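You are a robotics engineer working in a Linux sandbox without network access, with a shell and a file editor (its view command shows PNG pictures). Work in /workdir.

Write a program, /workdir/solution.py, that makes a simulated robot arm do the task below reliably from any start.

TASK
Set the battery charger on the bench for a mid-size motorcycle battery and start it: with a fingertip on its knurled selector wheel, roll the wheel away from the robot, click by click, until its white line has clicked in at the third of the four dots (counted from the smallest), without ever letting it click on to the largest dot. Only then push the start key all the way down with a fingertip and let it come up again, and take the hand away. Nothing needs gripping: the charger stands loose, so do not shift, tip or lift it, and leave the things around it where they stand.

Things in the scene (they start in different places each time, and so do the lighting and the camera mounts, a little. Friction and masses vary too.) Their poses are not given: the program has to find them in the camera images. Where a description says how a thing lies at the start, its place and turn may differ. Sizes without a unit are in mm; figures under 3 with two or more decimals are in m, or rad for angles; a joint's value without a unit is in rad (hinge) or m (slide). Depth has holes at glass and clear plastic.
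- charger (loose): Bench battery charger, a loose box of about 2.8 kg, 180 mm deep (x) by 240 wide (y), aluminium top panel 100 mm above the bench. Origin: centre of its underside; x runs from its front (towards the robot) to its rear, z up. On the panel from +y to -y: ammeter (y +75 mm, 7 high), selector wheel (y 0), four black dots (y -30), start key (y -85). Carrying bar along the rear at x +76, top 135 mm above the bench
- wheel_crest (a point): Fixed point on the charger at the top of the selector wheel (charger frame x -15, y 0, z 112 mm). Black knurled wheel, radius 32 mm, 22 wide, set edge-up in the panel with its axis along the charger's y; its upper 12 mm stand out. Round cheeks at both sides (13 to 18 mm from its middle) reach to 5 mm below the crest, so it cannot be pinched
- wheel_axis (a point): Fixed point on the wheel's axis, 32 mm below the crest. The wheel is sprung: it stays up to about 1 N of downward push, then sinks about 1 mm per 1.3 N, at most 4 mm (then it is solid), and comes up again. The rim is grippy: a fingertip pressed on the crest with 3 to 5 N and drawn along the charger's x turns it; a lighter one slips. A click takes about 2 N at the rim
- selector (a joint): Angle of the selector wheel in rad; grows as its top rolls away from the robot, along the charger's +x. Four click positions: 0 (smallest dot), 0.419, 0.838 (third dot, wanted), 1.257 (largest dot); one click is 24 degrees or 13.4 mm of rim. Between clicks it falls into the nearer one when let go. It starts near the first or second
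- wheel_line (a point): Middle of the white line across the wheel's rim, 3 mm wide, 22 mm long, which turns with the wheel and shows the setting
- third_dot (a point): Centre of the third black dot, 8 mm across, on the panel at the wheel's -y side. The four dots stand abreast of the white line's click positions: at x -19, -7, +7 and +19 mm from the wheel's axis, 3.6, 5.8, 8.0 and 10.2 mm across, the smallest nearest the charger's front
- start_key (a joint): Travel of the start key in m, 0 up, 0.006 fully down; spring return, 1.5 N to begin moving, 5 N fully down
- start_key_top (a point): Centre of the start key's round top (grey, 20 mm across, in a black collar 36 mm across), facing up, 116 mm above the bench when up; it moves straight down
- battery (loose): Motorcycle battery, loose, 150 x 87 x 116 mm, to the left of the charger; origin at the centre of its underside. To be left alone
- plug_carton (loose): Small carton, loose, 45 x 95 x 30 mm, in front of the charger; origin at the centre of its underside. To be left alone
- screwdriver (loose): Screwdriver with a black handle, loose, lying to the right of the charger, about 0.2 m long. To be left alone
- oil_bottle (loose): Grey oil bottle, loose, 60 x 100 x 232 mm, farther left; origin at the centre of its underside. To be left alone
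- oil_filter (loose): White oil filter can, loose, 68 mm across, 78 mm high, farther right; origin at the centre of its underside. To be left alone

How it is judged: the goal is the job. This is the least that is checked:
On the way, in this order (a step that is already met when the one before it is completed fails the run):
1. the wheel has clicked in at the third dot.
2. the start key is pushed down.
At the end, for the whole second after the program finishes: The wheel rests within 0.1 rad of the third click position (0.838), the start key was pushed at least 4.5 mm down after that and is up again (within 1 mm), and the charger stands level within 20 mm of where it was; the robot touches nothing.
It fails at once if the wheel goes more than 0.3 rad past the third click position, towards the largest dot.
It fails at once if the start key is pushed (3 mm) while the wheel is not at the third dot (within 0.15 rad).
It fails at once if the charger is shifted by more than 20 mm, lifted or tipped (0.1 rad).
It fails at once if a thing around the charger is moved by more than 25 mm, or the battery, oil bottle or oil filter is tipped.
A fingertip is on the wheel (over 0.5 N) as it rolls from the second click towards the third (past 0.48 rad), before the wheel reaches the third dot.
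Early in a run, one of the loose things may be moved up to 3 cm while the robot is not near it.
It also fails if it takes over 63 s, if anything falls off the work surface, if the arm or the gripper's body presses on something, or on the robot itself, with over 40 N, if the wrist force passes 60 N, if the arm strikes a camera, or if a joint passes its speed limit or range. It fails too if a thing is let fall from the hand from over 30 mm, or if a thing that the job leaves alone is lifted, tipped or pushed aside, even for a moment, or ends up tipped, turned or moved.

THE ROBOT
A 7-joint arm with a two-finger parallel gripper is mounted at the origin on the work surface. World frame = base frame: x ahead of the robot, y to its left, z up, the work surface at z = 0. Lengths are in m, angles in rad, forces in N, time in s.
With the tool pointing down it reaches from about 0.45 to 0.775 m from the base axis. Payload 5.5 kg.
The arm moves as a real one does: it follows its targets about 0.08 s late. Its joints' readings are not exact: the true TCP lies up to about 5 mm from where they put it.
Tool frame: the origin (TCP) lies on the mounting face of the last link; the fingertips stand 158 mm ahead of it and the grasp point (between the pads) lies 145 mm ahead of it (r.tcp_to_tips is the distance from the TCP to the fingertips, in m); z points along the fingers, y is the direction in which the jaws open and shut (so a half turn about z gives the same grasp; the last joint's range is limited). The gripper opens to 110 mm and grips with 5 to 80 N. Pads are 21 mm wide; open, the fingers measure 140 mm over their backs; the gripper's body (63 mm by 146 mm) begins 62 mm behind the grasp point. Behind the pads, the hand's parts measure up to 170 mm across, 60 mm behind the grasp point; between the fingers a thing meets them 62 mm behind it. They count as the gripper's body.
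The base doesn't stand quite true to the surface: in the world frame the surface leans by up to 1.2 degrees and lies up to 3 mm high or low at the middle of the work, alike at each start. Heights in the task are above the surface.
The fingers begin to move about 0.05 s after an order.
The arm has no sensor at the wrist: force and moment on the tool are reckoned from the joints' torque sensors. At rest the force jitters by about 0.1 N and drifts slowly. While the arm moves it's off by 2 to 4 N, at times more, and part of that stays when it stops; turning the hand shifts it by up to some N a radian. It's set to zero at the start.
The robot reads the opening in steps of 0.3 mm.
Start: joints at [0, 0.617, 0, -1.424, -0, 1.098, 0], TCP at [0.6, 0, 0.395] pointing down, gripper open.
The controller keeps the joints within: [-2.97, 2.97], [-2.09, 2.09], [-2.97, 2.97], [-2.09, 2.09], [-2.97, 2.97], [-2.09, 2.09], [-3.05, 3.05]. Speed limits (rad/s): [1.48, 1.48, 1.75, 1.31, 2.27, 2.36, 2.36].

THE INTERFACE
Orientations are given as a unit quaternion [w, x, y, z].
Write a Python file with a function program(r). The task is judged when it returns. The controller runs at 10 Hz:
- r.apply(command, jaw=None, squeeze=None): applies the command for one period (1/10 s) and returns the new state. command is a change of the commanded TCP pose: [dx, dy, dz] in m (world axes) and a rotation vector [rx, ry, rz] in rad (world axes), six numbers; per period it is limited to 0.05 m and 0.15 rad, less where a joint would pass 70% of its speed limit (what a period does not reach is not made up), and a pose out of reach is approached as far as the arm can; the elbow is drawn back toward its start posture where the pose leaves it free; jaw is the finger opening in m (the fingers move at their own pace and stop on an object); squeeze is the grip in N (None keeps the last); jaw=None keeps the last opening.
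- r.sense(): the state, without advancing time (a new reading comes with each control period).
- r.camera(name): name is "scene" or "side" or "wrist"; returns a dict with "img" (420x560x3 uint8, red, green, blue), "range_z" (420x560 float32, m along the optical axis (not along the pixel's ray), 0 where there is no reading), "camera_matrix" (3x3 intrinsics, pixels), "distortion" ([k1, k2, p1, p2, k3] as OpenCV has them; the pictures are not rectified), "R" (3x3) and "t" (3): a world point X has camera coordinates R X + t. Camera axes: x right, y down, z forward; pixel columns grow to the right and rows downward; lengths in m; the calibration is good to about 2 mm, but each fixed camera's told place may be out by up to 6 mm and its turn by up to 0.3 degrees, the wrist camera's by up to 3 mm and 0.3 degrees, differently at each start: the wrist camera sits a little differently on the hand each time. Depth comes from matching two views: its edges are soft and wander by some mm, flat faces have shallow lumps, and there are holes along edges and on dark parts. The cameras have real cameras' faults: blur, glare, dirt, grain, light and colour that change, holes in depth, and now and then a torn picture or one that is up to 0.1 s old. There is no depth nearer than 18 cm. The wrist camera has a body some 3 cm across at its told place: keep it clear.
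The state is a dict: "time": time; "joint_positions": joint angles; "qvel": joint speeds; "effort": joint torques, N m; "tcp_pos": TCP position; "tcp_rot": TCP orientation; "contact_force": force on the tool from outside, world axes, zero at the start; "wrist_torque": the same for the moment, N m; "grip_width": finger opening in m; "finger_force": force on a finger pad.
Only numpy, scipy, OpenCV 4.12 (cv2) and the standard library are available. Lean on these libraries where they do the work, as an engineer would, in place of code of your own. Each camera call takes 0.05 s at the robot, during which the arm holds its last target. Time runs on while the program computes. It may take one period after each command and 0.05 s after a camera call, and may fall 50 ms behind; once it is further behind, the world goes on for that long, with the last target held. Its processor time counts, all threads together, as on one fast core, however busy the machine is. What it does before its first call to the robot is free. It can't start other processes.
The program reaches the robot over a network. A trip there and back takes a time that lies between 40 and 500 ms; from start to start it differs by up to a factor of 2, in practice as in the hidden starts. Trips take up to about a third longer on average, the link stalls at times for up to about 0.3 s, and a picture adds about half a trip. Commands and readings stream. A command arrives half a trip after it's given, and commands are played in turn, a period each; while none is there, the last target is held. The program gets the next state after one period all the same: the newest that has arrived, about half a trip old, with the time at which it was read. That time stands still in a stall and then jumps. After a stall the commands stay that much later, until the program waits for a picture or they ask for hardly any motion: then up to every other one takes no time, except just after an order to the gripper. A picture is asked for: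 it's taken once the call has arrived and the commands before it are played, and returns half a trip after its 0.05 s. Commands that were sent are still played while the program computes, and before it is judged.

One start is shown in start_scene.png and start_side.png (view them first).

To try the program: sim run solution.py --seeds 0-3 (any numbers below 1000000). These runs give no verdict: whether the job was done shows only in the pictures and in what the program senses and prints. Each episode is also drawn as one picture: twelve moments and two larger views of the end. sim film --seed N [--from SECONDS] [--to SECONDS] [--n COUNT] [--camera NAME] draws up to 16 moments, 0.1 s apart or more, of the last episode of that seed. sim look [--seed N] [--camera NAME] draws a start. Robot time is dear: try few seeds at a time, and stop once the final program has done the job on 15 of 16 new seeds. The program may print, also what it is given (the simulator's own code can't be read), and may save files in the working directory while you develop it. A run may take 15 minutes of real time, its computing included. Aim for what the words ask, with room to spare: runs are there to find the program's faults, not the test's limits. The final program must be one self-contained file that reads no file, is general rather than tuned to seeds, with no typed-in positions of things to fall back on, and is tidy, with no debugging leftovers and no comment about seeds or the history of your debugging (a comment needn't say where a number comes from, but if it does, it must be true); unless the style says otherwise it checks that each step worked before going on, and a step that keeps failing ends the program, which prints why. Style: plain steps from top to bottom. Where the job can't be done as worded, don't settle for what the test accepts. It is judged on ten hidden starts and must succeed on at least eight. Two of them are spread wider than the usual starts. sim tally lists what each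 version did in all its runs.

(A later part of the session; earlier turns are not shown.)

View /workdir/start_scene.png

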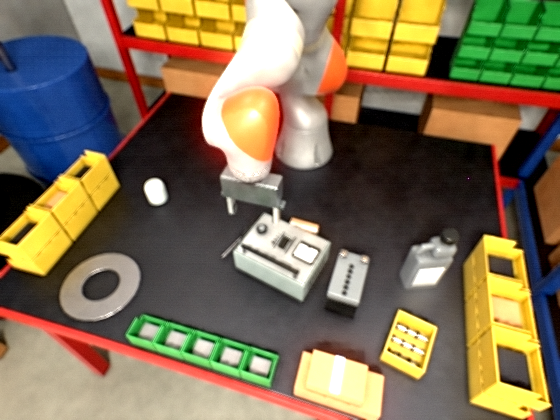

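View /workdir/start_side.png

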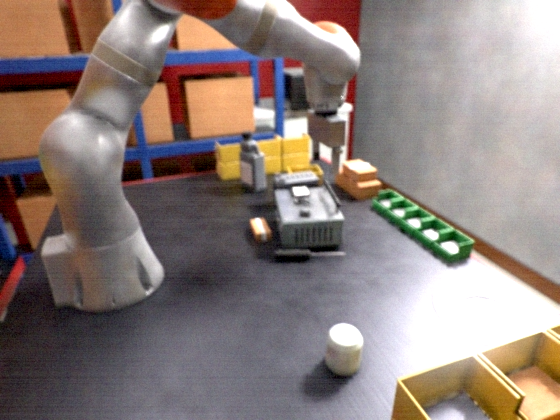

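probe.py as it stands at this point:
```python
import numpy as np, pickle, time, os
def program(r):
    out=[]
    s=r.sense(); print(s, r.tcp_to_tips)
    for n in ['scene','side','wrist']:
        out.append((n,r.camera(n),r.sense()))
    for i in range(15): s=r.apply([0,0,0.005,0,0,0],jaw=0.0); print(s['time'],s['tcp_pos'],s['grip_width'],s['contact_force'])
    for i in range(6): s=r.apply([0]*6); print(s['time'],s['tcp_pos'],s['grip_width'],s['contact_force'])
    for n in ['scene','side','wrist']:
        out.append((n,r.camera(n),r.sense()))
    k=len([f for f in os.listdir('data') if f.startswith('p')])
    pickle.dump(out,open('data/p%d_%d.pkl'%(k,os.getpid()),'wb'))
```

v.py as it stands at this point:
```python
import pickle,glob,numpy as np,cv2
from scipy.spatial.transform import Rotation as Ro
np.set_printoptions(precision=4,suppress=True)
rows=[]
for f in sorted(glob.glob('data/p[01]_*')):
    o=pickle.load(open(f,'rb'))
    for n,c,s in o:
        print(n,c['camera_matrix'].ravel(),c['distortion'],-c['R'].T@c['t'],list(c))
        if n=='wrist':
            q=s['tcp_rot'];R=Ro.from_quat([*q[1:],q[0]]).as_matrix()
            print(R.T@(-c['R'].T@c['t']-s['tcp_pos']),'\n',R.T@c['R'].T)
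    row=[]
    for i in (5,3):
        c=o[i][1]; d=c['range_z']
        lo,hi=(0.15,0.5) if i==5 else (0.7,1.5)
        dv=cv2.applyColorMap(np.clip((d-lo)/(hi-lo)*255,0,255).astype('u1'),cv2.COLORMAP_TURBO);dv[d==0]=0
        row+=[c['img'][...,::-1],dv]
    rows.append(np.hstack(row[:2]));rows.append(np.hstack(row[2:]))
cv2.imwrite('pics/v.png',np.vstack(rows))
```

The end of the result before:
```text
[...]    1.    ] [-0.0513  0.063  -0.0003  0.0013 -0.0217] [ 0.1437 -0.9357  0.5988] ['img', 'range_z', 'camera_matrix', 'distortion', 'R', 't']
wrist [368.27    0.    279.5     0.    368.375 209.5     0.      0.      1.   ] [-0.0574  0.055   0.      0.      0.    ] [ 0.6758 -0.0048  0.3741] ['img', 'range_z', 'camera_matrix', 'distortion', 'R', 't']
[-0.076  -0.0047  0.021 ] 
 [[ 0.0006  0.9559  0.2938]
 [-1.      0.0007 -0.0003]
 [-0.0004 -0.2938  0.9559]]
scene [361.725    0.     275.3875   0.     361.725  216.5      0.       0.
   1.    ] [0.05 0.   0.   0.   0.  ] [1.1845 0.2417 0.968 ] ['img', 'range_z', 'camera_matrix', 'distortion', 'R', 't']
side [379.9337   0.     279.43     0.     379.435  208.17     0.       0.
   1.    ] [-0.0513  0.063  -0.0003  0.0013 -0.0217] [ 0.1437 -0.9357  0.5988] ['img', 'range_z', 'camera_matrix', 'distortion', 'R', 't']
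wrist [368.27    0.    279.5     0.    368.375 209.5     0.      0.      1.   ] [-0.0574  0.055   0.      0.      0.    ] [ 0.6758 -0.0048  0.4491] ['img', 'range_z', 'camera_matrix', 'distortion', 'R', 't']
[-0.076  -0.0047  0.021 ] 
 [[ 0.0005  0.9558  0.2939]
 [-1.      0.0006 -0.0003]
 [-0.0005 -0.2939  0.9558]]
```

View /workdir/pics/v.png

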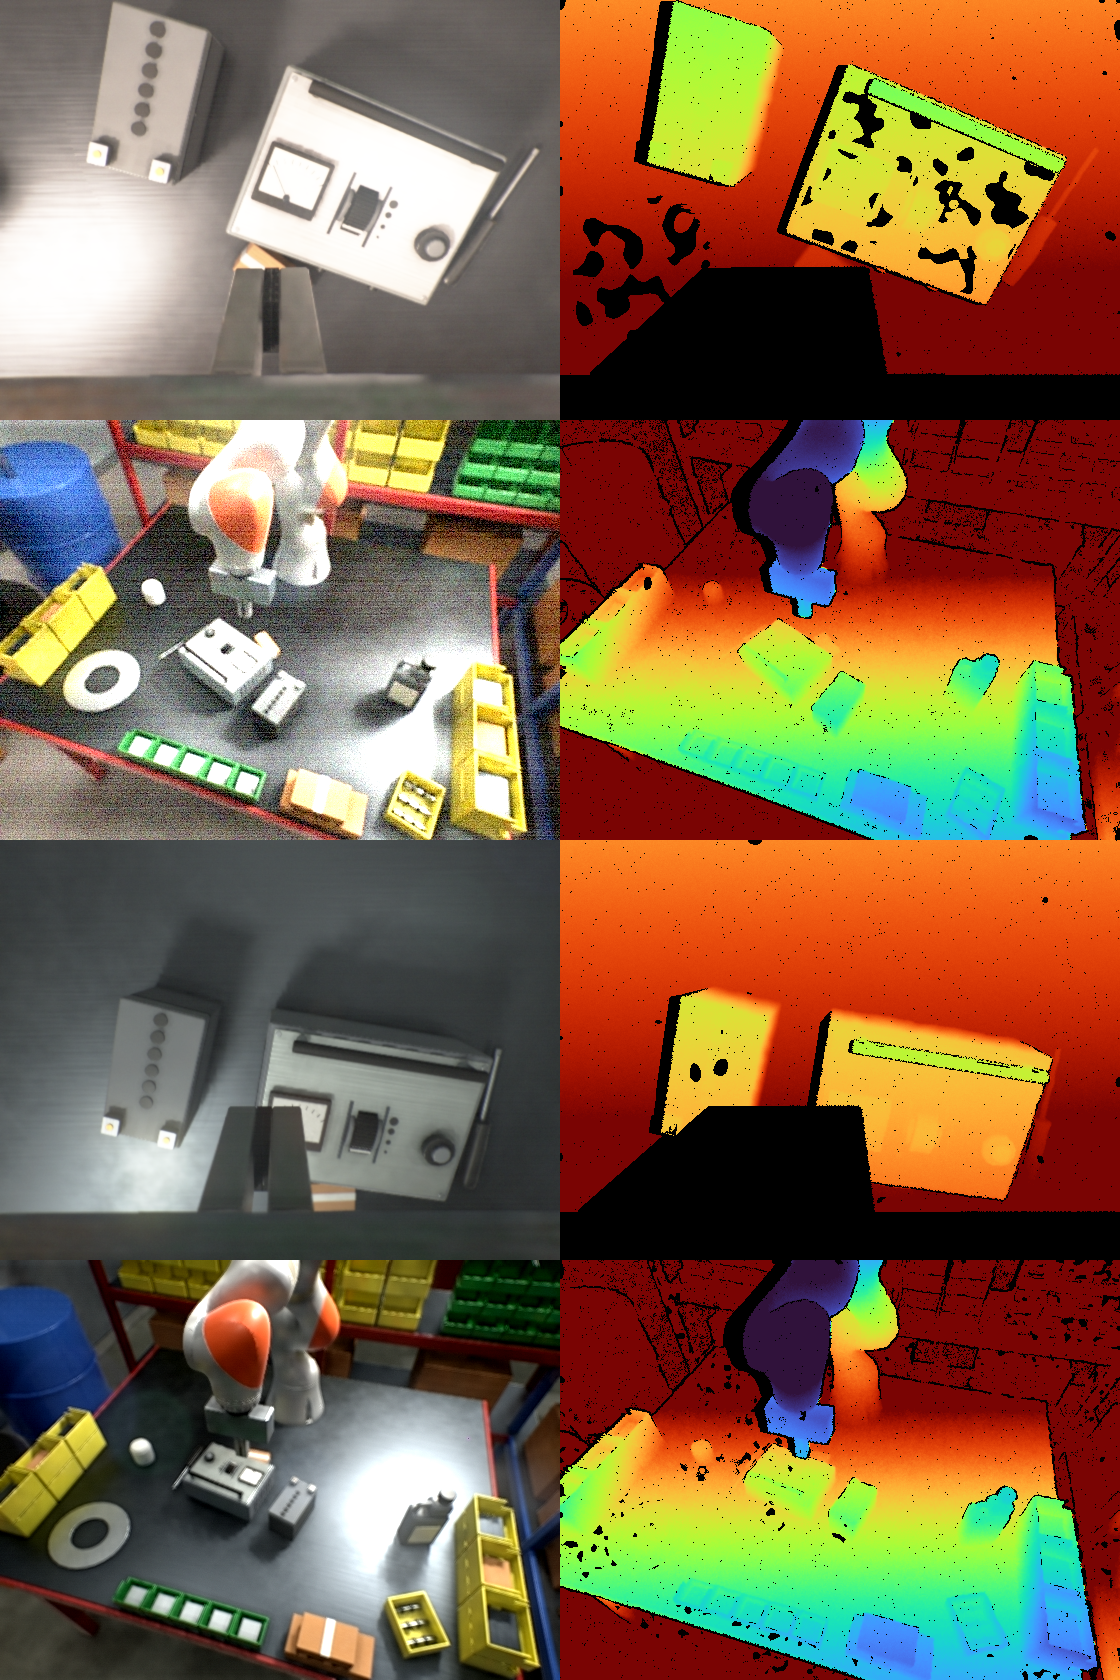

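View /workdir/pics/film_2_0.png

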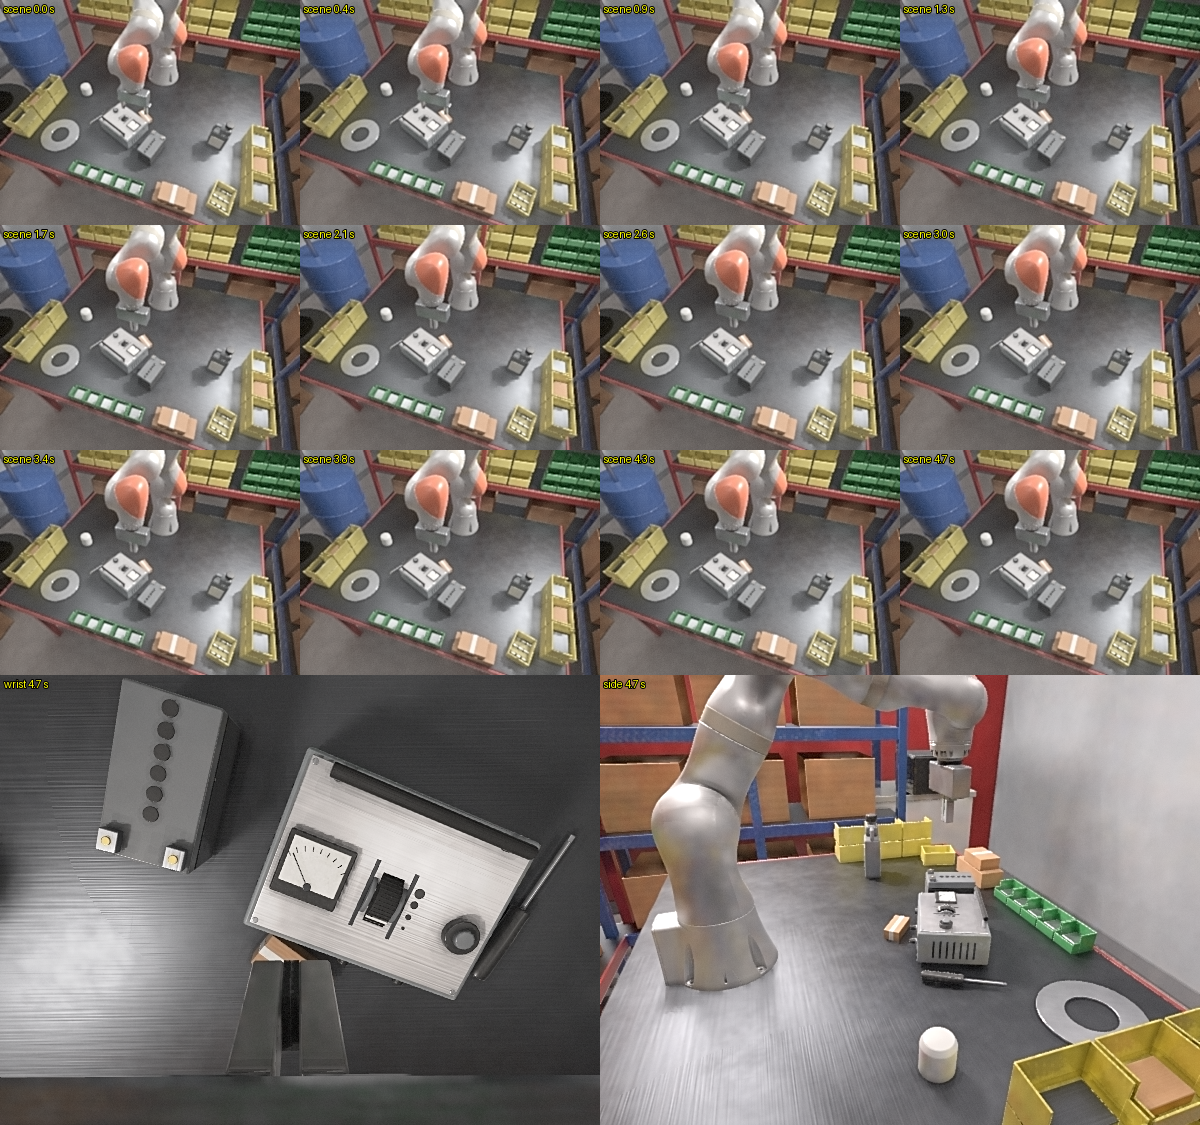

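```bash
cd /workdir; cat > base.py <<'E'
import cv2
import numpy as np
from scipy.spatial.transform import Rotation

cv2.setNumThreads(1)
PANEL_Z=0.1
def cloud(pic, step=1):
    v, u = np.nonzero(pic["range_z"][::step, ::step] > 0)
    v, u = v * step, u * step
    rays = cv2.undistortPoints(np.column_stack([u, v]).astype(np.float32)[:, None],
                               pic["camera_matrix"], np.asarray(pic["distortion"]))[:, 0]
    points = np.column_stack([rays, np.ones(len(rays))]) * pic["range_z"][v, u, None]
    return (points - pic["t"]) @ pic["R"]

def coarse(pics, dbg=None):
    cell=0.005; lo=np.array([0.25,-0.6]); n=(160,240)
    p=np.vstack([cloud(c) for c in pics]); p=p[p[:,2]<0.16]
    ij=np.floor((p[:,:2]-lo)/cell).astype(int); ok=((ij>=0)&(ij<n)).all(1)
    top=np.full(n,-1.0,np.float32); np.maximum.at(top,tuple(ij[ok].T),p[ok,2])
    m=np.where(abs(top-0.105)<0.02,1,np.where((top>-1)&(top<0.06),-1,0)).astype(np.float32)
    g=(np.arange(81)-40)*cell; X,Y=np.meshgrid(g,g,indexing='ij')
    best=(-1,)
    for yaw in np.radians(np.arange(-75,76,3)):
        x=X*np.cos(yaw)+Y*np.sin(yaw); y=-X*np.sin(yaw)+Y*np.cos(yaw)
        out=np.maximum(abs(x)-0.09,abs(y)-0.12)
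        T=np.where(out<0,1,np.where(out<0.025,-1,0)).astype(np.float32)
        sc=cv2.filter2D(m,-1,T,borderType=cv2.BORDER_CONSTANT)/abs(T).sum()
        k=np.unravel_index(sc.argmax(),n)
        if sc[k]>best[0]: best=(sc[k],lo+(np.array(k)+.5)*cell,yaw)
    if dbg is not None: dbg.append(m)
    return best
def down(yaw): return Rotation.from_euler('z',yaw)*Rotation.from_euler('y',np.pi)
def rot(s): return Rotation.from_quat(np.roll(s['tcp_rot'],-1))
class Arm:
    def __init__(s,r):
        s.r=r; st=r.sense(); s.p=np.array(st['tcp_pos']); s.R=rot(st); s.log=[]
    def step(s,d,w=(0,0,0)):
        st=s.r.apply([*d,*w],jaw=0.0); s.p=s.p+d; s.R=Rotation.from_rotvec(w)*s.R; s.log.append((s.p.copy(),st)); return st
    def move(s,p,R=None,v=0.15):
        d=p-s.p; w=(R*s.R.inv()).as_rotvec() if R is not None else np.zeros(3)
        n=int(max(np.linalg.norm(d)/v,np.linalg.norm(w)/0.6)*10)+2
        for f in np.diff((1-np.cos(np.linspace(0,np.pi,n+1)))/2): s.step(d*f,w*f)
    def wait(s,n):
        for i in range(n): st=s.step(np.zeros(3))
        return st
E
cat > t.py <<'E'
from base import *
import pickle,glob,time
for f in sorted(glob.glob('data/p[01]_*')):
    o=pickle.load(open(f,'rb'));t=time.time();d=[]
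    print(coarse([o[0][1],o[1][1],o[2][1]],d),time.time()-t,coarse([o[0][1]]),coarse([o[5][1]]))
E
python3 t.py
cat base.py > probe.py; cat >> probe.py <<'E'
import pickle,os,time
def program(r):
    a=Arm(r)
    pics=[r.camera(n) for n in ('scene','side','wrist')]
    sc,c,yaw=coarse(pics); print(sc,c,np.degrees(yaw))
    ex=np.array([np.cos(yaw),np.sin(yaw),0]); ey=np.array([-np.sin(yaw),np.cos(yaw),0])
    o=np.array([*c,0])
    out=[]
    for dx,dy,z in ((-0.06,-0.02,0.175),(-0.045,0,0.135),(-0.05,-0.085,0.135)):
        a.move(o+dx*ex+dy*ey+[0,0,z+0.1575],down(yaw)); a.wait(3)
        out.append(r.camera('wrist'))
        print(a.p,r.sense()['tcp_pos'],r.sense()['time'])
    pickle.dump((pics,out,(sc,c,yaw),a.log),open('data/q_%.3f_%.3f.pkl'%tuple(c),'wb'))
E
sim run probe.py --seeds 0-5
```

```text
(np.float32(0.8044211), array([ 0.5825, -0.0875]), np.float64(-0.3665191429188092)) 0.3187847137451172 (np.float32(0.69351816), array([ 0.5775, -0.0875]), np.float64(-0.3665191429188092)) (np.float32(0.71749717), array([ 0.5825, -0.0875]), np.float64(-0.3665191429188092))
(np.float32(0.8355189), array([ 0.4925, -0.0975]), np.float64(-0.15707963267948966)) 0.27139973640441895 (np.float32(0.5035594), array([ 0.4925, -0.0975]), np.float64(-0.15707963267948966)) (np.float32(0.6414387), array([ 0.4875, -0.0975]), np.float64(-0.15707963267948966))
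seed 0: ran (5.88 s, 0.19 s of it while the program computed)
  peaks (forces smoothed over 0.04 s; joint_speed as a share of its limit): {'wrist_N': 1.99, 'joint_speed': 0.35}
  printed:
    0.8044211 [ 0.5825 -0.0875] -21.0
    [ 0.51931782 -0.08466953  0.3325    ] [ 0.51930117 -0.0846821   0.33247184] 2.2917
    [ 0.54048888 -0.07137344  0.2925    ] [ 0.54048082 -0.07137837  0.29247578] 3.3083
    [ 0.5053597  -0.14893594  0.2925    ] [ 0.50536425 -0.14894256  0.29251692] 4.5333
seed 1: ran (6.91 s, 0.23 s of it while the program computed)
  peaks (forces smoothed over 0.04 s; joint_speed as a share of its limit): {'wrist_N': 1.98, 'joint_speed': 0.41}
  printed:
    0.8355189 [ 0.4925 -0.0975] -9.0
    [ 0.43011001 -0.1078677   0.3325    ] [ 0.43012485 -0.10789188  0.3325153 ] 3.175
    [ 0.44805402 -0.09046045  0.2925    ] [ 0.44805823 -0.0904651   0.29251662] 4.25
    [ 0.42981865 -0.17363179  0.2925    ] [ 0.42979878 -0.1736661   0.29249094] 5.525
seed 2: ran (5.76 s, 0.21 s of it while the program computed)
  peaks (forces smoothed over 0.04 s; joint_speed as a share of its limit): {'wrist_N': 1.99, 'joint_speed': 0.25}
  printed:
    0.8421447 [0.6975 0.0525] 12.000000000000002
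    [0.64296938 0.02046235 0.3325    ] [0.64296316 0.02042094 0.33249551] 2.1
    [0.65348336 0.04314397 0.2925    ] [0.65348294 0.04309789 0.29250514] 3.1417
    [ 0.66626511 -0.04103813  0.2925    ] [ 0.66626549 -0.04105305  0.29249293] 4.4
seed 3: ran (6.93 s, 0.22 s of it while the program computed)
  peaks (forces smoothed over 0.04 s; joint_speed as a share of its limit): {'wrist_N': 1.98, 'joint_speed': 0.5}
  printed:
    0.77910894 [ 0.4925 -0.0075] 18.0
    [ 0.44161695 -0.04506215  0.3325    ] [ 0.4416097  -0.04508884  0.33251498] 3.0
    [ 0.44970246 -0.02140576  0.2925    ] [ 0.44970419 -0.02140767  0.29250447] 4.175
    [ 0.47121362 -0.10379065  0.2925    ] [ 0.47120216 -0.10380548  0.29248857] 5.55
seed 4: ran (6.0 s, 0.18 s of it while the program computed)
  peaks (forces smoothed over 0.04 s; joint_speed as a share of its limit): {'wrist_N': 2.0, 'joint_speed': 0.36}
  printed:
    0.78771996 [ 0.5925 -0.0625] -18.0
    [ 0.52925627 -0.06298011  0.3325    ] [ 0.5292561  -0.06300119  0.33248669] 2.225
    [ 0.54970246 -0.04859424  0.2925    ] [ 0.54969386 -0.04862458  0.29249776] 3.25
    [ 0.51868073 -0.12788895  0.2925    ] [ 0.51863902 -0.12792172  0.2924592 ] 4.65
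seed 5: ran (6.89 s, 0.17 s of it while the program computed)
  peaks (forces smoothed over 0.04 s; joint_speed as a share of its limit): {'wrist_N': 1.99, 'joint_speed': 0.23}
  printed:
    0.79061913 [ 0.5625 -0.2125] -24.000000000000004
    [ 0.49955254 -0.20636671  0.3325    ] [ 0.49956709 -0.20639309  0.33249811] 3.1583
    [ 0.52139045 -0.19419685  0.2925    ] [ 0.52141092 -0.19420186  0.29248904] 4.2583
    [ 0.48225011 -0.26981453  0.2925    ] [ 0.48225887 -0.2698427   0.29251393] 5.525
seed 0 drawn, picture: /workdir/pics/film_8_0.png
seed 1 drawn, picture: /workdir/pics/film_8_1.png
seed 2 drawn, picture: /workdir/pics/film_8_2.png
seed 3 drawn, picture: /workdir/pics/film_8_3.png
seed 4 drawn, picture: /workdir/pics/film_8_4.png
seed 5 drawn, picture: /workdir/pics/film_8_5.png
6 run
```

```bash
cd /workdir; cat > v.py <<'E'
import pickle,glob,numpy as np,cv2
rows=[]
for f in sorted(glob.glob('data/q_*')):
    pics,out,co,log=pickle.load(open(f,'rb'))
    rows.append(np.hstack([c['img'][...,::-1] for c in out]))
cv2.imwrite('pics/v.png',np.vstack(rows[:3]));cv2.imwrite('pics/v2.png',np.vstack(rows[3:]))
E
python3 v.py
```

View /workdir/pics/v.png

View /workdir/pics/v2.png

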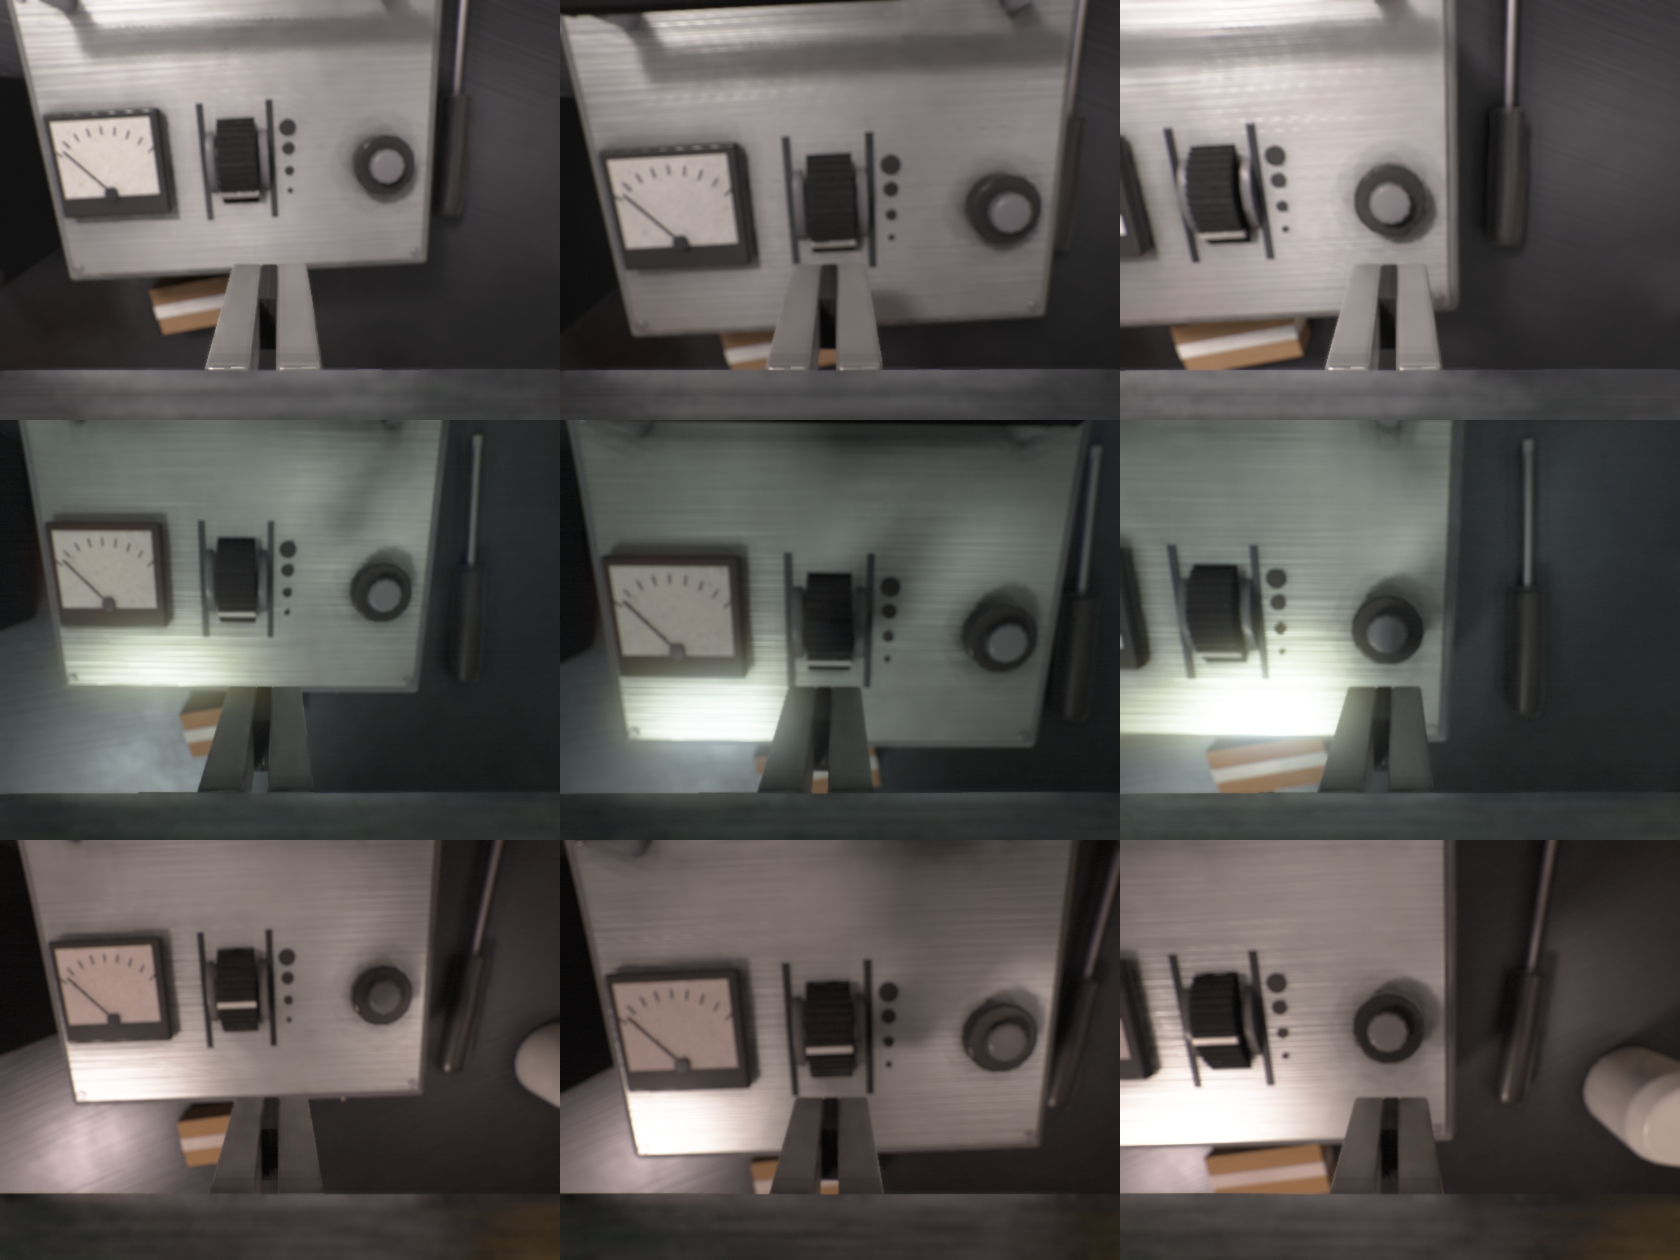

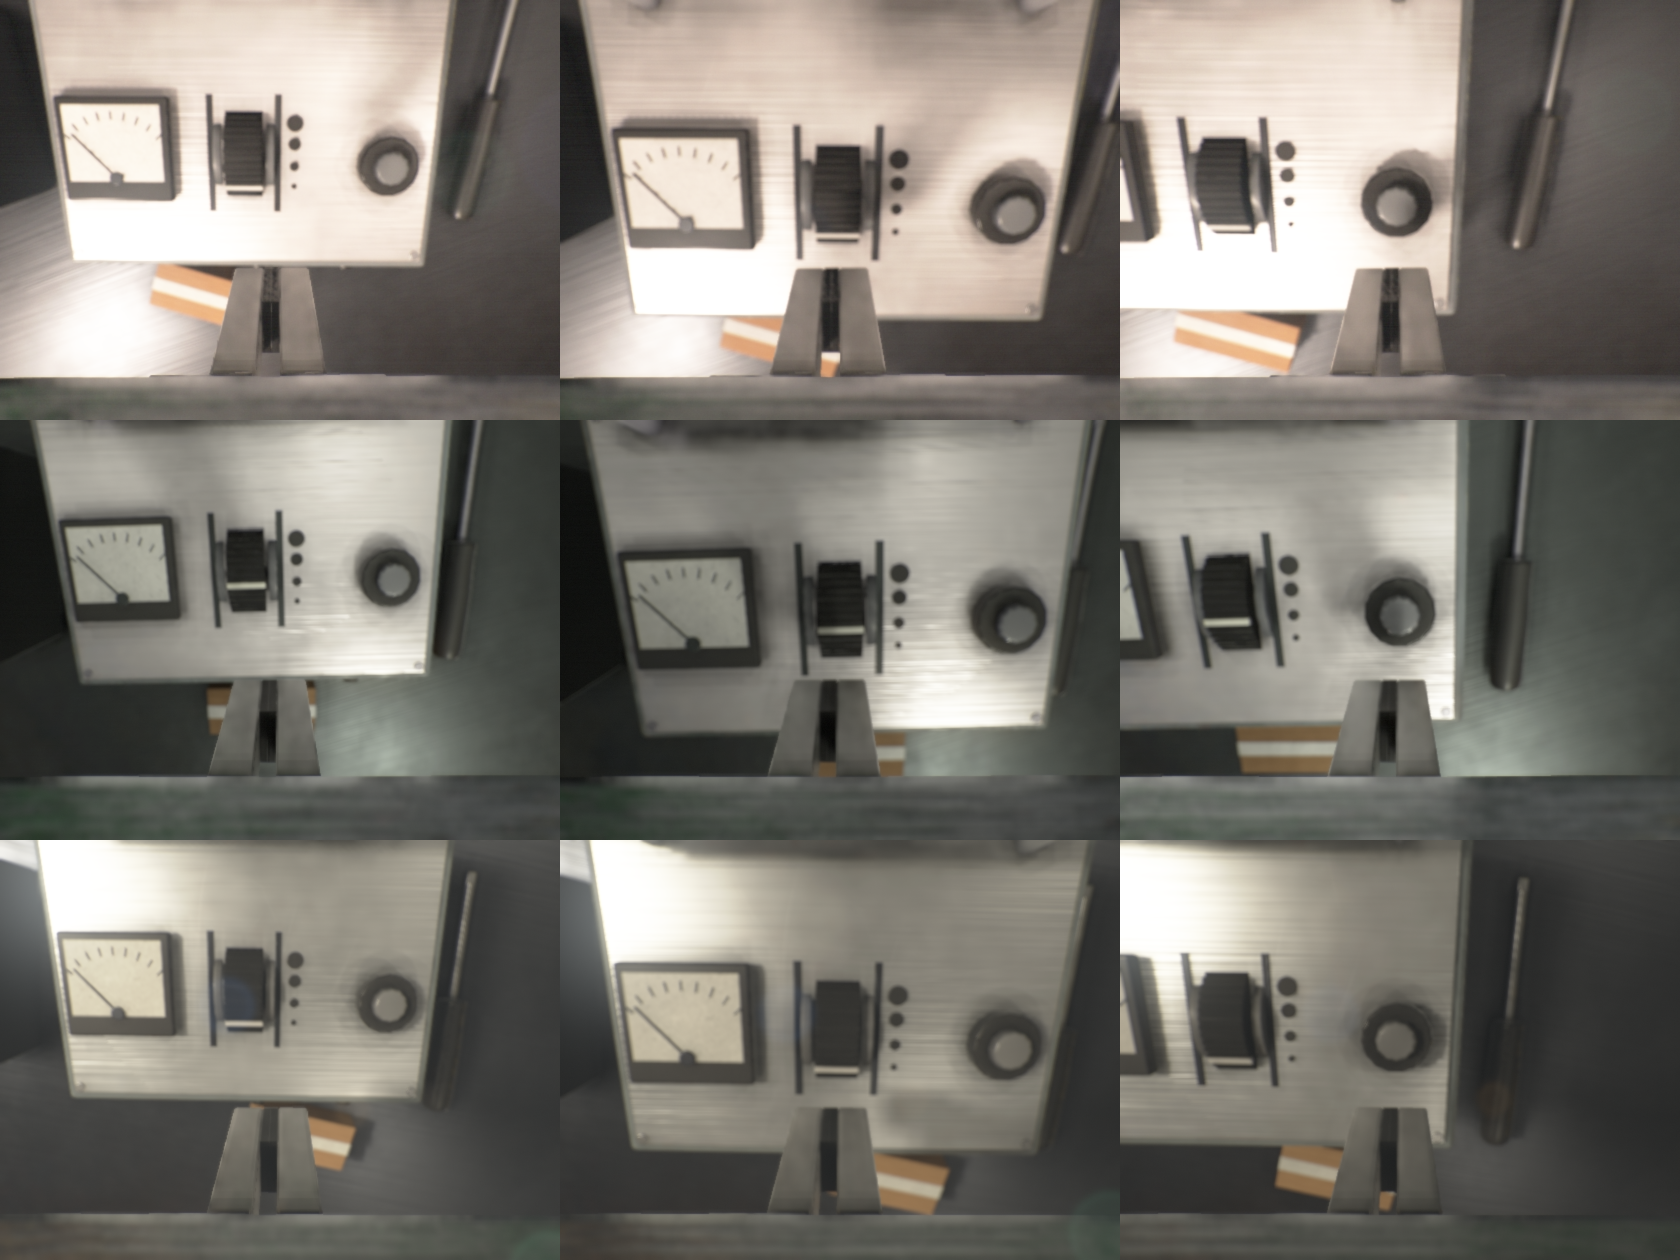

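```bash
cd /workdir; cat > fine.py <<'E'
from base import *
from scipy.optimize import least_squares
def sample(pic,pts):
    uv=cv2.projectPoints(pts.reshape(-1,3),cv2.Rodrigues(pic['R'])[0],pic['t'],pic['camera_matrix'],np.asarray(pic['distortion']))[0].reshape(*pts.shape[:2],2).astype(np.float32)
    g=cv2.cvtColor(pic['img'],cv2.COLOR_RGB2GRAY).astype(np.float32)
    return cv2.remap(g,uv,None,cv2.INTER_LINEAR,borderMode=cv2.BORDER_REPLICATE)
E
cat > t.py <<'E'
from fine import *
import pickle,glob,time
np.set_printoptions(precision=4,suppress=True)
rows=[]
for f in sorted(glob.glob('data/q_*')):
    pics,out,(sc,c,yaw),log=pickle.load(open(f,'rb'))
    Rz=Rotation.from_euler('z',yaw).as_matrix(); o=np.array([*c,0])
    row=[]
    for k,pic in enumerate(out):
        p=(cloud(pic)-o)@Rz
        q=p[(abs(p[:,0])<0.06)&(abs(p[:,1])<0.105)&(abs(p[:,2]-0.1)<0.015)][::5]
        A=np.c_[q[:,:2],np.ones(len(q))]
        pl=least_squares(lambda w:A@w-q[:,2],[0,0,0.1],loss='cauchy',f_scale=0.001).x
        print(f,k,pl,np.median(abs(A@pl-q[:,2])))
        X,Y=np.meshgrid(0.04-np.arange(400)*0.00025,0.05-np.arange(680)*0.00025,indexing='ij')
        P=np.dstack([X,Y,pl[0]*X+pl[1]*Y+pl[2]])@Rz.T+o
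        if k==0: row.append(cv2.cvtColor(sample(pic,P).astype('u1'),cv2.COLOR_GRAY2BGR))
        h=p[:,2]-np.c_[p[:,:2],np.ones(len(p))]@pl
        if k==0:
            H=np.zeros((400,680),'u1')
            for pp,hh in zip(p,h): 
                if hh>-0.005: cv2.circle(H,(int((0.05-pp[1])/0.00025),int((0.04-pp[0])/0.00025)),2,int(np.clip(hh*1e4+40,0,255)),-1)
            row.append(cv2.applyColorMap(H,cv2.COLORMAP_TURBO))
        m=(h>0.013)&(p[:,1]<-0.06)&(abs(p[:,0]+0.015)<0.04)
        if m.sum()>10:
            kc=p[m].mean(0); rr=np.linalg.norm(p[:,:2]-kc[:2],axis=1)
            print('  key',kc,[round(1000*np.median(h[(rr>a/1000)&(rr<a/1000+.002)]),1) for a in range(0,22,2)])
    rows.append(np.hstack(row))
cv2.imwrite('pics/v.png',np.vstack(rows[:4]))
E
python3 t.py
```

View /workdir/pics/v.png

```text
data/q_0.492_-0.007.pkl 0 [-0.028   0.0153  0.0932] 0.0007130798514180525
  key [-0.0211 -0.0849  0.1087] [np.float64(16.7), np.float64(16.7), np.float64(16.8), np.float64(16.5), np.float64(14.6), np.float64(10.9), np.float64(10.6), np.float64(10.5), np.float64(8.5), np.float64(0.1), np.float64(-0.0)]
data/q_0.492_-0.007.pkl 1 [-0.0259  0.0164  0.0933] 0.0006089209628785952
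data/q_0.492_-0.007.pkl 2 [-0.0251  0.0158  0.0933] 0.0004984261124838241
data/q_0.492_-0.097.pkl 0 [-0.0304  0.0029  0.0924] 0.0006939980368353971
  key [-0.0255 -0.0836  0.1092] [np.float64(16.7), np.float64(16.8), np.float64(16.9), np.float64(16.6), np.float64(14.6), np.float64(11.1), np.float64(10.8), np.float64(10.7), np.float64(8.6), np.float64(-0.1), np.float64(-0.1)]
data/q_0.492_-0.097.pkl 1 [-0.0287  0.0036  0.0924] 0.0005984266566616547
data/q_0.492_-0.097.pkl 2 [-0.03    0.0032  0.0921] 0.0005125236153354085
data/q_0.562_-0.212.pkl 0 [-0.0274 -0.0045  0.0876] 0.0006966606484395468
  key [-0.0161 -0.0842  0.1047] [np.float64(16.7), np.float64(16.8), np.float64(16.8), np.float64(16.5), np.float64(14.6), np.float64(11.0), np.float64(10.8), np.float64(10.6), np.float64(8.7), np.float64(0.1), np.float64(-0.0)]
data/q_0.562_-0.212.pkl 1 [-0.026  -0.0047  0.0878] 0.0006787897051631769
data/q_0.562_-0.212.pkl 2 [-0.025  -0.0045  0.0873] 0.0005451510372767102
data/q_0.583_-0.088.pkl 0 [-0.0291 -0.0006  0.0911] 0.0007604661844196683
  key [-0.0222 -0.0878  0.1079] [np.float64(16.6), np.float64(16.6), np.float64(16.7), np.float64(16.5), np.float64(14.3), np.float64(10.8), np.float64(10.7), np.float64(10.5), np.float64(8.2), np.float64(-0.0), np.float64(-0.1)]
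data/q_0.583_-0.088.pkl 1 [-0.0258  0.      0.0911] 0.0006409007936425543
data/q_0.583_-0.088.pkl 2 [-0.0255 -0.0001  0.091 ] 0.0005470168388875957
data/q_0.593_-0.062.pkl 0 [-0.0282 -0.0022  0.0875] 0.0006821171280084748
  key [-0.0177 -0.0892  0.1044] [np.float64(16.8), np.float64(16.8), np.float64(16.7), np.float64(16.6), np.float64(14.7), np.float64(10.9), np.float64(10.7), np.float64(10.6), np.float64(8.6), np.float64(0.2), np.float64(0.1)]
data/q_0.593_-0.062.pkl 1 [-0.027  -0.002   0.0876] 0.0006767110385219738
data/q_0.593_-0.062.pkl 2 [-0.026  -0.0013  0.0873] 0.0005606574177464824
data/q_0.698_0.052.pkl 0 [-0.0243  0.0048  0.0872] 0.0007107595247040285
  key [-0.0212 -0.0877  0.1036] [np.float64(16.8), np.float64(17.0), np.float64(16.9), np.float64(16.7), np.float64(14.4), np.float64(11.0), np.float64(10.8), np.float64(10.7), np.float64(8.0), np.float64(0.0), np.float64(-0.0)]
data/q_0.698_0.052.pkl 1 [-0.0225  0.006   0.0874] 0.0006709935297613129
data/q_0.698_0.052.pkl 2 [-0.0232  0.0053  0.0868] 0.00057378183120467
```

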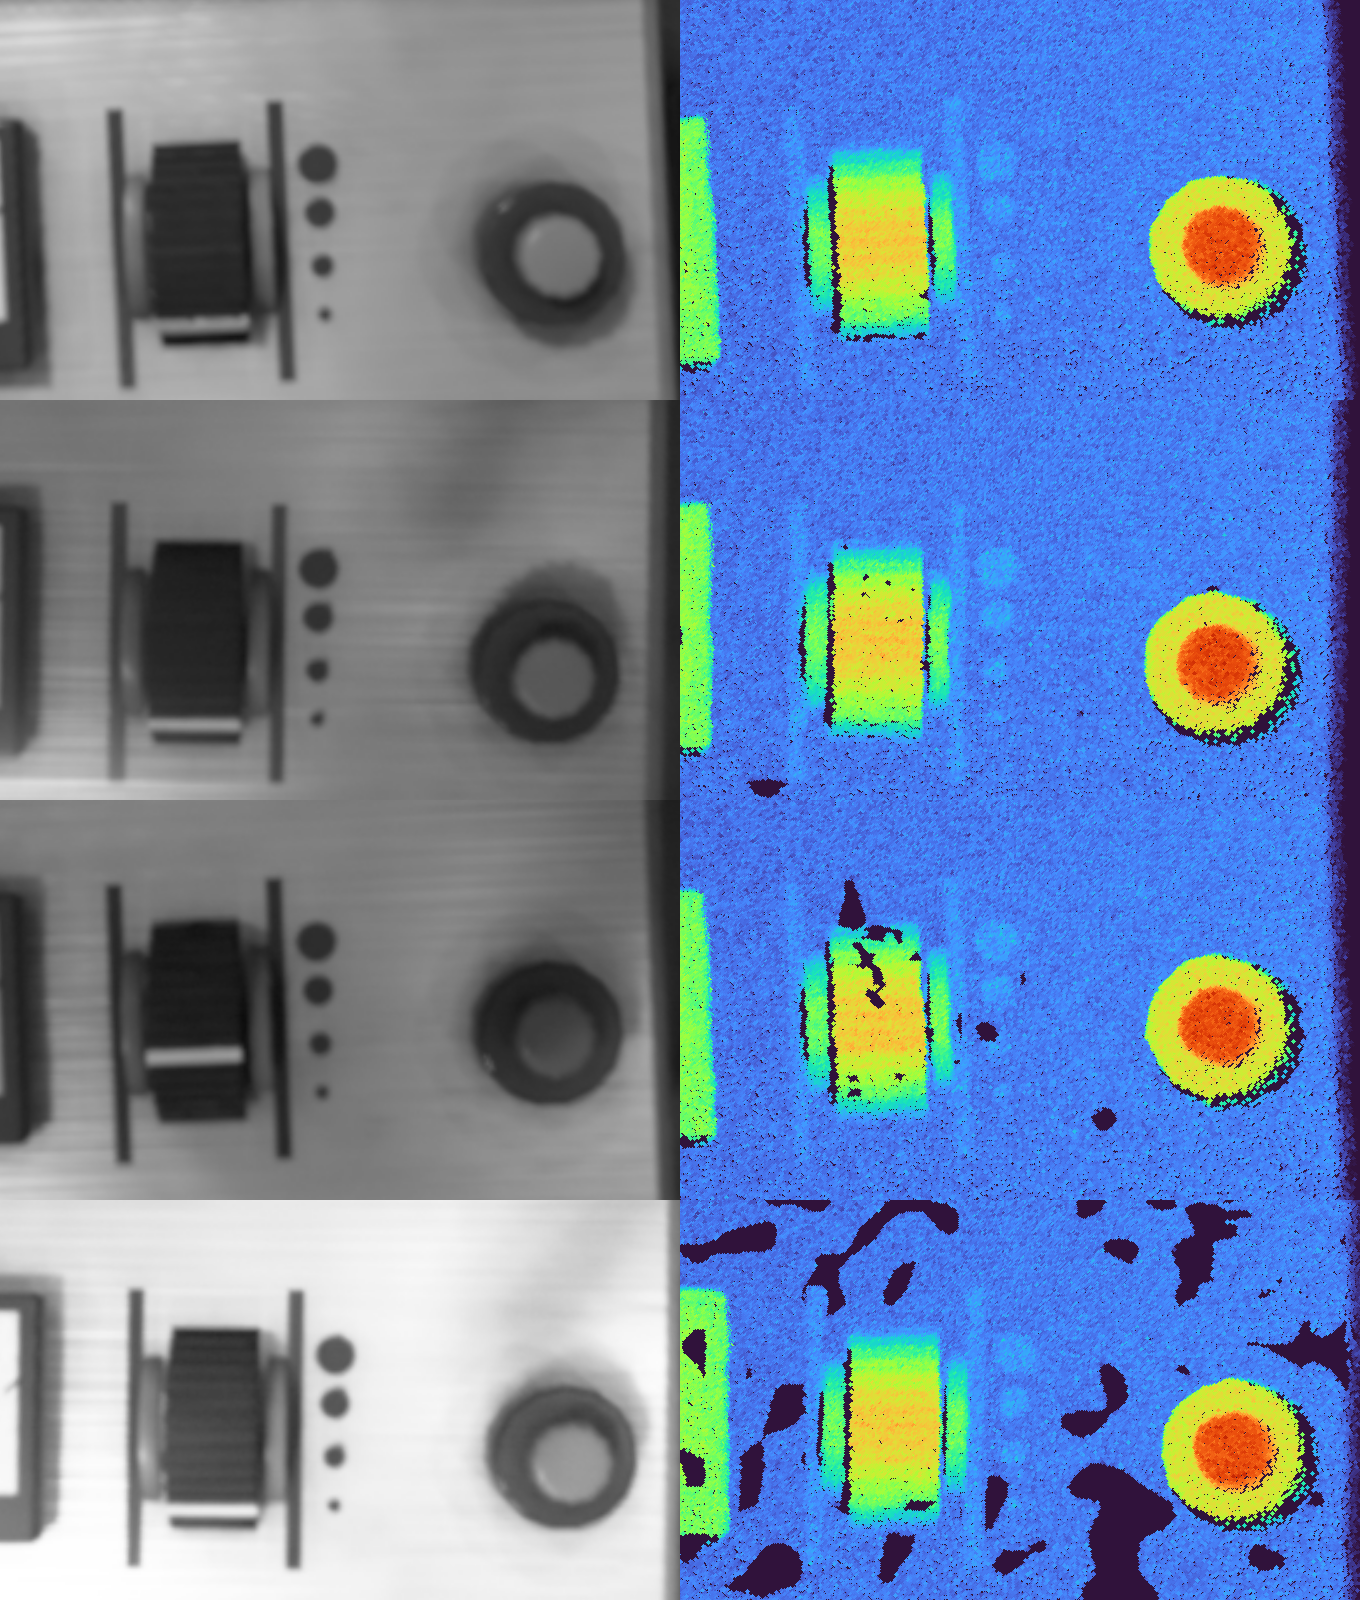

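```bash
cd /workdir; cat > fine.py <<'E'
from base import *
from scipy.optimize import least_squares
from scipy import ndimage
def sample(pic,pts):
    uv=cv2.projectPoints(pts.reshape(-1,3),cv2.Rodrigues(pic['R'])[0],pic['t'],pic['camera_matrix'],np.asarray(pic['distortion']))[0].reshape(*pts.shape[:2],2).astype(np.float32)
    g=cv2.cvtColor(pic['img'],cv2.COLOR_RGB2GRAY).astype(np.float32)
    return cv2.remap(g,uv,None,cv2.INTER_LINEAR,borderMode=cv2.BORDER_REPLICATE)
class Frame:
    def __init__(s,o,R): s.o=np.asarray(o,float); s.R=R
    def world(s,p): return np.asarray(p)@s.R.as_matrix().T+s.o
    def local(s,p): return (p-s.o)@s.R.as_matrix()
DOTS=((-.019,.0036),(-.007,.0058),(.007,.008),(.019,.0102))
def fine(pic,g):
    p=g.local(cloud(pic,4))
    q=p[(abs(p[:,0]-0.01)<0.06)&(abs(p[:,1]+0.02)<0.07)&(abs(p[:,2])<0.025)]
    A=np.c_[q[:,:2],np.ones(len(q))]
    pl=least_squares(lambda w:A@w-q[:,2],[0,0,np.median(q[:,2])],loss='cauchy',f_scale=0.001).x
    g=Frame(g.world([0,0,pl[2]]),g.R*Rotation.from_rotvec([pl[1],-pl[0],0]))
    px=0.0005
    a=np.arange(-170,171)*px; X,Y=np.meshgrid(a,a,indexing='ij')
    im=sample(pic,g.world(np.dstack([X,Y,0*X])))
    im=im/(cv2.morphologyEx(cv2.GaussianBlur(im,(0,0),1.5),cv2.MORPH_CLOSE,np.ones((31,31)))+1)
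    X,Y=X[85:-85,85:-85],Y[85:-85,85:-85]
    res=[]
    for t in np.radians(np.arange(-10,10.1,1)):
        x=X*np.cos(t)+Y*np.sin(t); y=-X*np.sin(t)+Y*np.cos(t)
        d=np.maximum(abs(x)-0.035,abs(abs(y)-0.020)-0.0017)
        for dx,dd in DOTS: d=np.minimum(d,np.hypot(x-dx,y+0.030)-dd/2)
        T=np.clip(d/0.001+0.5,0,1).astype(np.float32)
        M=((d<0.005)&((abs(y)>0.019)|(abs(x)>0.029))).astype(np.float32)
        sc=np.nan_to_num(cv2.matchTemplate(im,T,cv2.TM_CCOEFF_NORMED,mask=M),posinf=0,neginf=0)
        _,s,_,(j,i)=cv2.minMaxLoc(sc); res.append((s,t,(i-85)*px,(j-85)*px))
    s,t,x,y=max(res)
    return Frame(g.world([x,y,0]),g.R*Rotation.from_euler('z',t)),s
def line(pic,f):
    ang=np.arange(-0.8,0.801,0.01); A,Y=np.meshgrid(ang,np.linspace(-0.008,0.008,17),indexing='ij')
    im=sample(pic,f.world(np.dstack([0.032*np.sin(A),Y,0.032*np.cos(A)-0.020])))
    pr=np.median(im,axis=1)
    from scipy.signal import find_peaks
    k,pp=find_peaks(pr,prominence=0,wlen=41,width=0)
    o=np.argsort(-pp['prominences']); b=o[0]
    return np.interp((pp['left_ips'][b]+pp['right_ips'][b])/2,np.arange(len(ang)),ang)+0.628,pp['prominences'][o[:2]],pp['widths'][b]
E
cat > t.py <<'E'
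from fine import *
import pickle,glob,time
np.set_printoptions(precision=4,suppress=True)
for f in sorted(glob.glob('data/q_*')):
    pics,out,(sc,c,yaw),log=pickle.load(open(f,'rb'))
    g=Frame([*c,0.1],Rotation.from_euler('z',yaw)); g=Frame(g.world([-0.015,0,0]),g.R)
    for pic in out:
        t=time.time();F,s=fine(pic,g);t=time.time()-t
        p=F.local(cloud(pic)); m=(p[:,2]>0.013)&(p[:,1]<-0.06)&(abs(p[:,0])<0.04)
        tb=p[(p[:,2]<-0.08)]
        print(F.o,F.R.as_euler('xyz',degrees=True),round(s,2),round(t,2),line(pic,F),p[m].mean(0) if m.any() else '',np.median(tb[:,2]).round(4))
    for pic in pics:
        p=F.local(cloud(pic)); m=(abs(p[:,0])<0.05)&(abs(p[:,1])<0.1)&(abs(p[:,2])<0.03); print('   ',np.median(p[m,2]).round(4),end='')
    print()
E
python3 t.py
```

```text
[ 0.4721 -0.0141  0.0938] [ 0.9781  1.4735 21.0126] 0.94 0.36 (np.float64(0.017947288783023763), array([98.7627,  5.9209]), np.float64(16.723143625191597)) [-0.0045 -0.0845  0.0163] -0.0993
[ 0.4727 -0.0145  0.0938] [ 0.9294  1.3091 21.0106] 0.93 0.35 (np.float64(-0.004240009165184189), array([72.0869,  4.0703]), np.float64(18.098459807174784))  -0.099
[ 0.4721 -0.0141  0.0939] [ 0.9707  1.3189 21.0112] 0.87 0.38 (np.float64(0.0025934968703977823), array([113.6836,   6.4062]), np.float64(18.070883959253806))  -0.099
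    0.0052    -0.0014    0.0011
[ 0.4718 -0.0937  0.093 ] [ 0.1416  1.6601 -8.9979] 0.9 0.36 (np.float64(-0.0038936481060183326), array([91.2637,  2.7744]), np.float64(14.421664769681506)) [-0.005  -0.084   0.0163] -0.099
[ 0.4723 -0.0938  0.093 ] [ 0.1661  1.7193 -8.9975] 0.83 0.37 (np.float64(-0.026805220647702965), array([67.1562,  4.4814]), np.float64(15.452682925527231))  -0.0989
[ 0.472  -0.0927  0.0928] [ 0.1807  1.6774 -9.9974] 0.81 0.4 (np.float64(-0.03748127480158725), array([52.2998,  4.1104]), np.float64(13.13464781746032))  -0.0986
    -0.0007    -0.0008    0.0083
[ 0.5485 -0.2057  0.0879] [ -0.2921   1.4953 -22.0038] 0.93 0.34 (np.float64(0.41397405495454775), array([118.6934,   3.5576]), np.float64(12.646363785940522)) [-0.004  -0.0847  0.0162] -0.0994
[ 0.5485 -0.2057  0.0881] [ -0.3076   1.4435 -22.0039] 0.93 0.32 (np.float64(0.41219991246651977), array([105.9277,   5.2764]), np.float64(12.87326253980872))  -0.0993
[ 0.5487 -0.2053  0.0877] [ -0.2134   1.4008 -22.0026] 0.88 0.32 (np.float64(0.40024376660192423), array([160.9688,   4.2188]), np.float64(12.053956706715532))  -0.0991
    0.0107    0.0105    0.0024
[ 0.5649 -0.0845  0.0916] [ -0.0438   1.5533 -21.0006] 0.92 0.32 (np.float64(-0.0030792089550596424), array([144.5938,   8.1191]), np.float64(14.472123198047129)) [-0.0052 -0.0843  0.0162] -0.0991
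[ 0.5647 -0.085   0.0915] [ -0.0184   1.463  -21.0002] 0.9 0.36 (np.float64(-0.0026039123756358418), array([117.3184,   7.4023]), np.float64(14.894518379092272))  -0.0989
[ 0.5644 -0.0843  0.0914] [ -0.0252   1.472  -21.0003] 0.86 0.38 (np.float64(-0.013496811154564914), array([111.4375,   7.959 ]), np.float64(14.621724444378069))  -0.0989
    0.0085    0.003    0.0017
[ 0.5762 -0.0625  0.0879] [ -0.1255   1.5652 -17.0017] 0.93 0.36 (np.float64(0.40130994768350015), array([137.9375,   3.8906]), np.float64(12.541400293808536)) [-0.0042 -0.0842  0.0163] -0.0991
[ 0.5762 -0.0625  0.088 ] [ -0.119    1.4548 -17.0015] 0.93 0.39 (np.float64(0.4064638520848303), array([110.2666,   6.1094]), np.float64(12.37113339162778))  -0.0989
[ 0.5754 -0.0617  0.0877] [ -0.0723   1.4317 -17.0009] 0.9 0.37 (np.float64(0.41075211378705306), array([145.2861,   5.0137]), np.float64(12.762536051724894))  -0.0988
    0.0118    0.0071    0.0013
[0.6831 0.0459 0.0875] [ 0.2726  1.4471 11.0034] 0.94 0.36 (np.float64(-0.009646664093337809), array([117.7021,   4.    ]), np.float64(15.948964813801409)) [-0.0046 -0.0842  0.0163] -0.0991
[0.6831 0.0459 0.0877] [ 0.2736  1.3789 11.0033] 0.95 0.37 (np.float64(-0.01547988587782001), array([92.1055,  1.499 ]), np.float64(16.932366193711992))  -0.099
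[0.6825 0.0462 0.0871] [ 0.2437  1.2771 11.0027] 0.87 0.37 (np.float64(-0.002551328079189452), array([91.8184,  2.7188]), np.float64(17.28074048172307))  -0.0989
    0.0019    0.0063    0.0006
```

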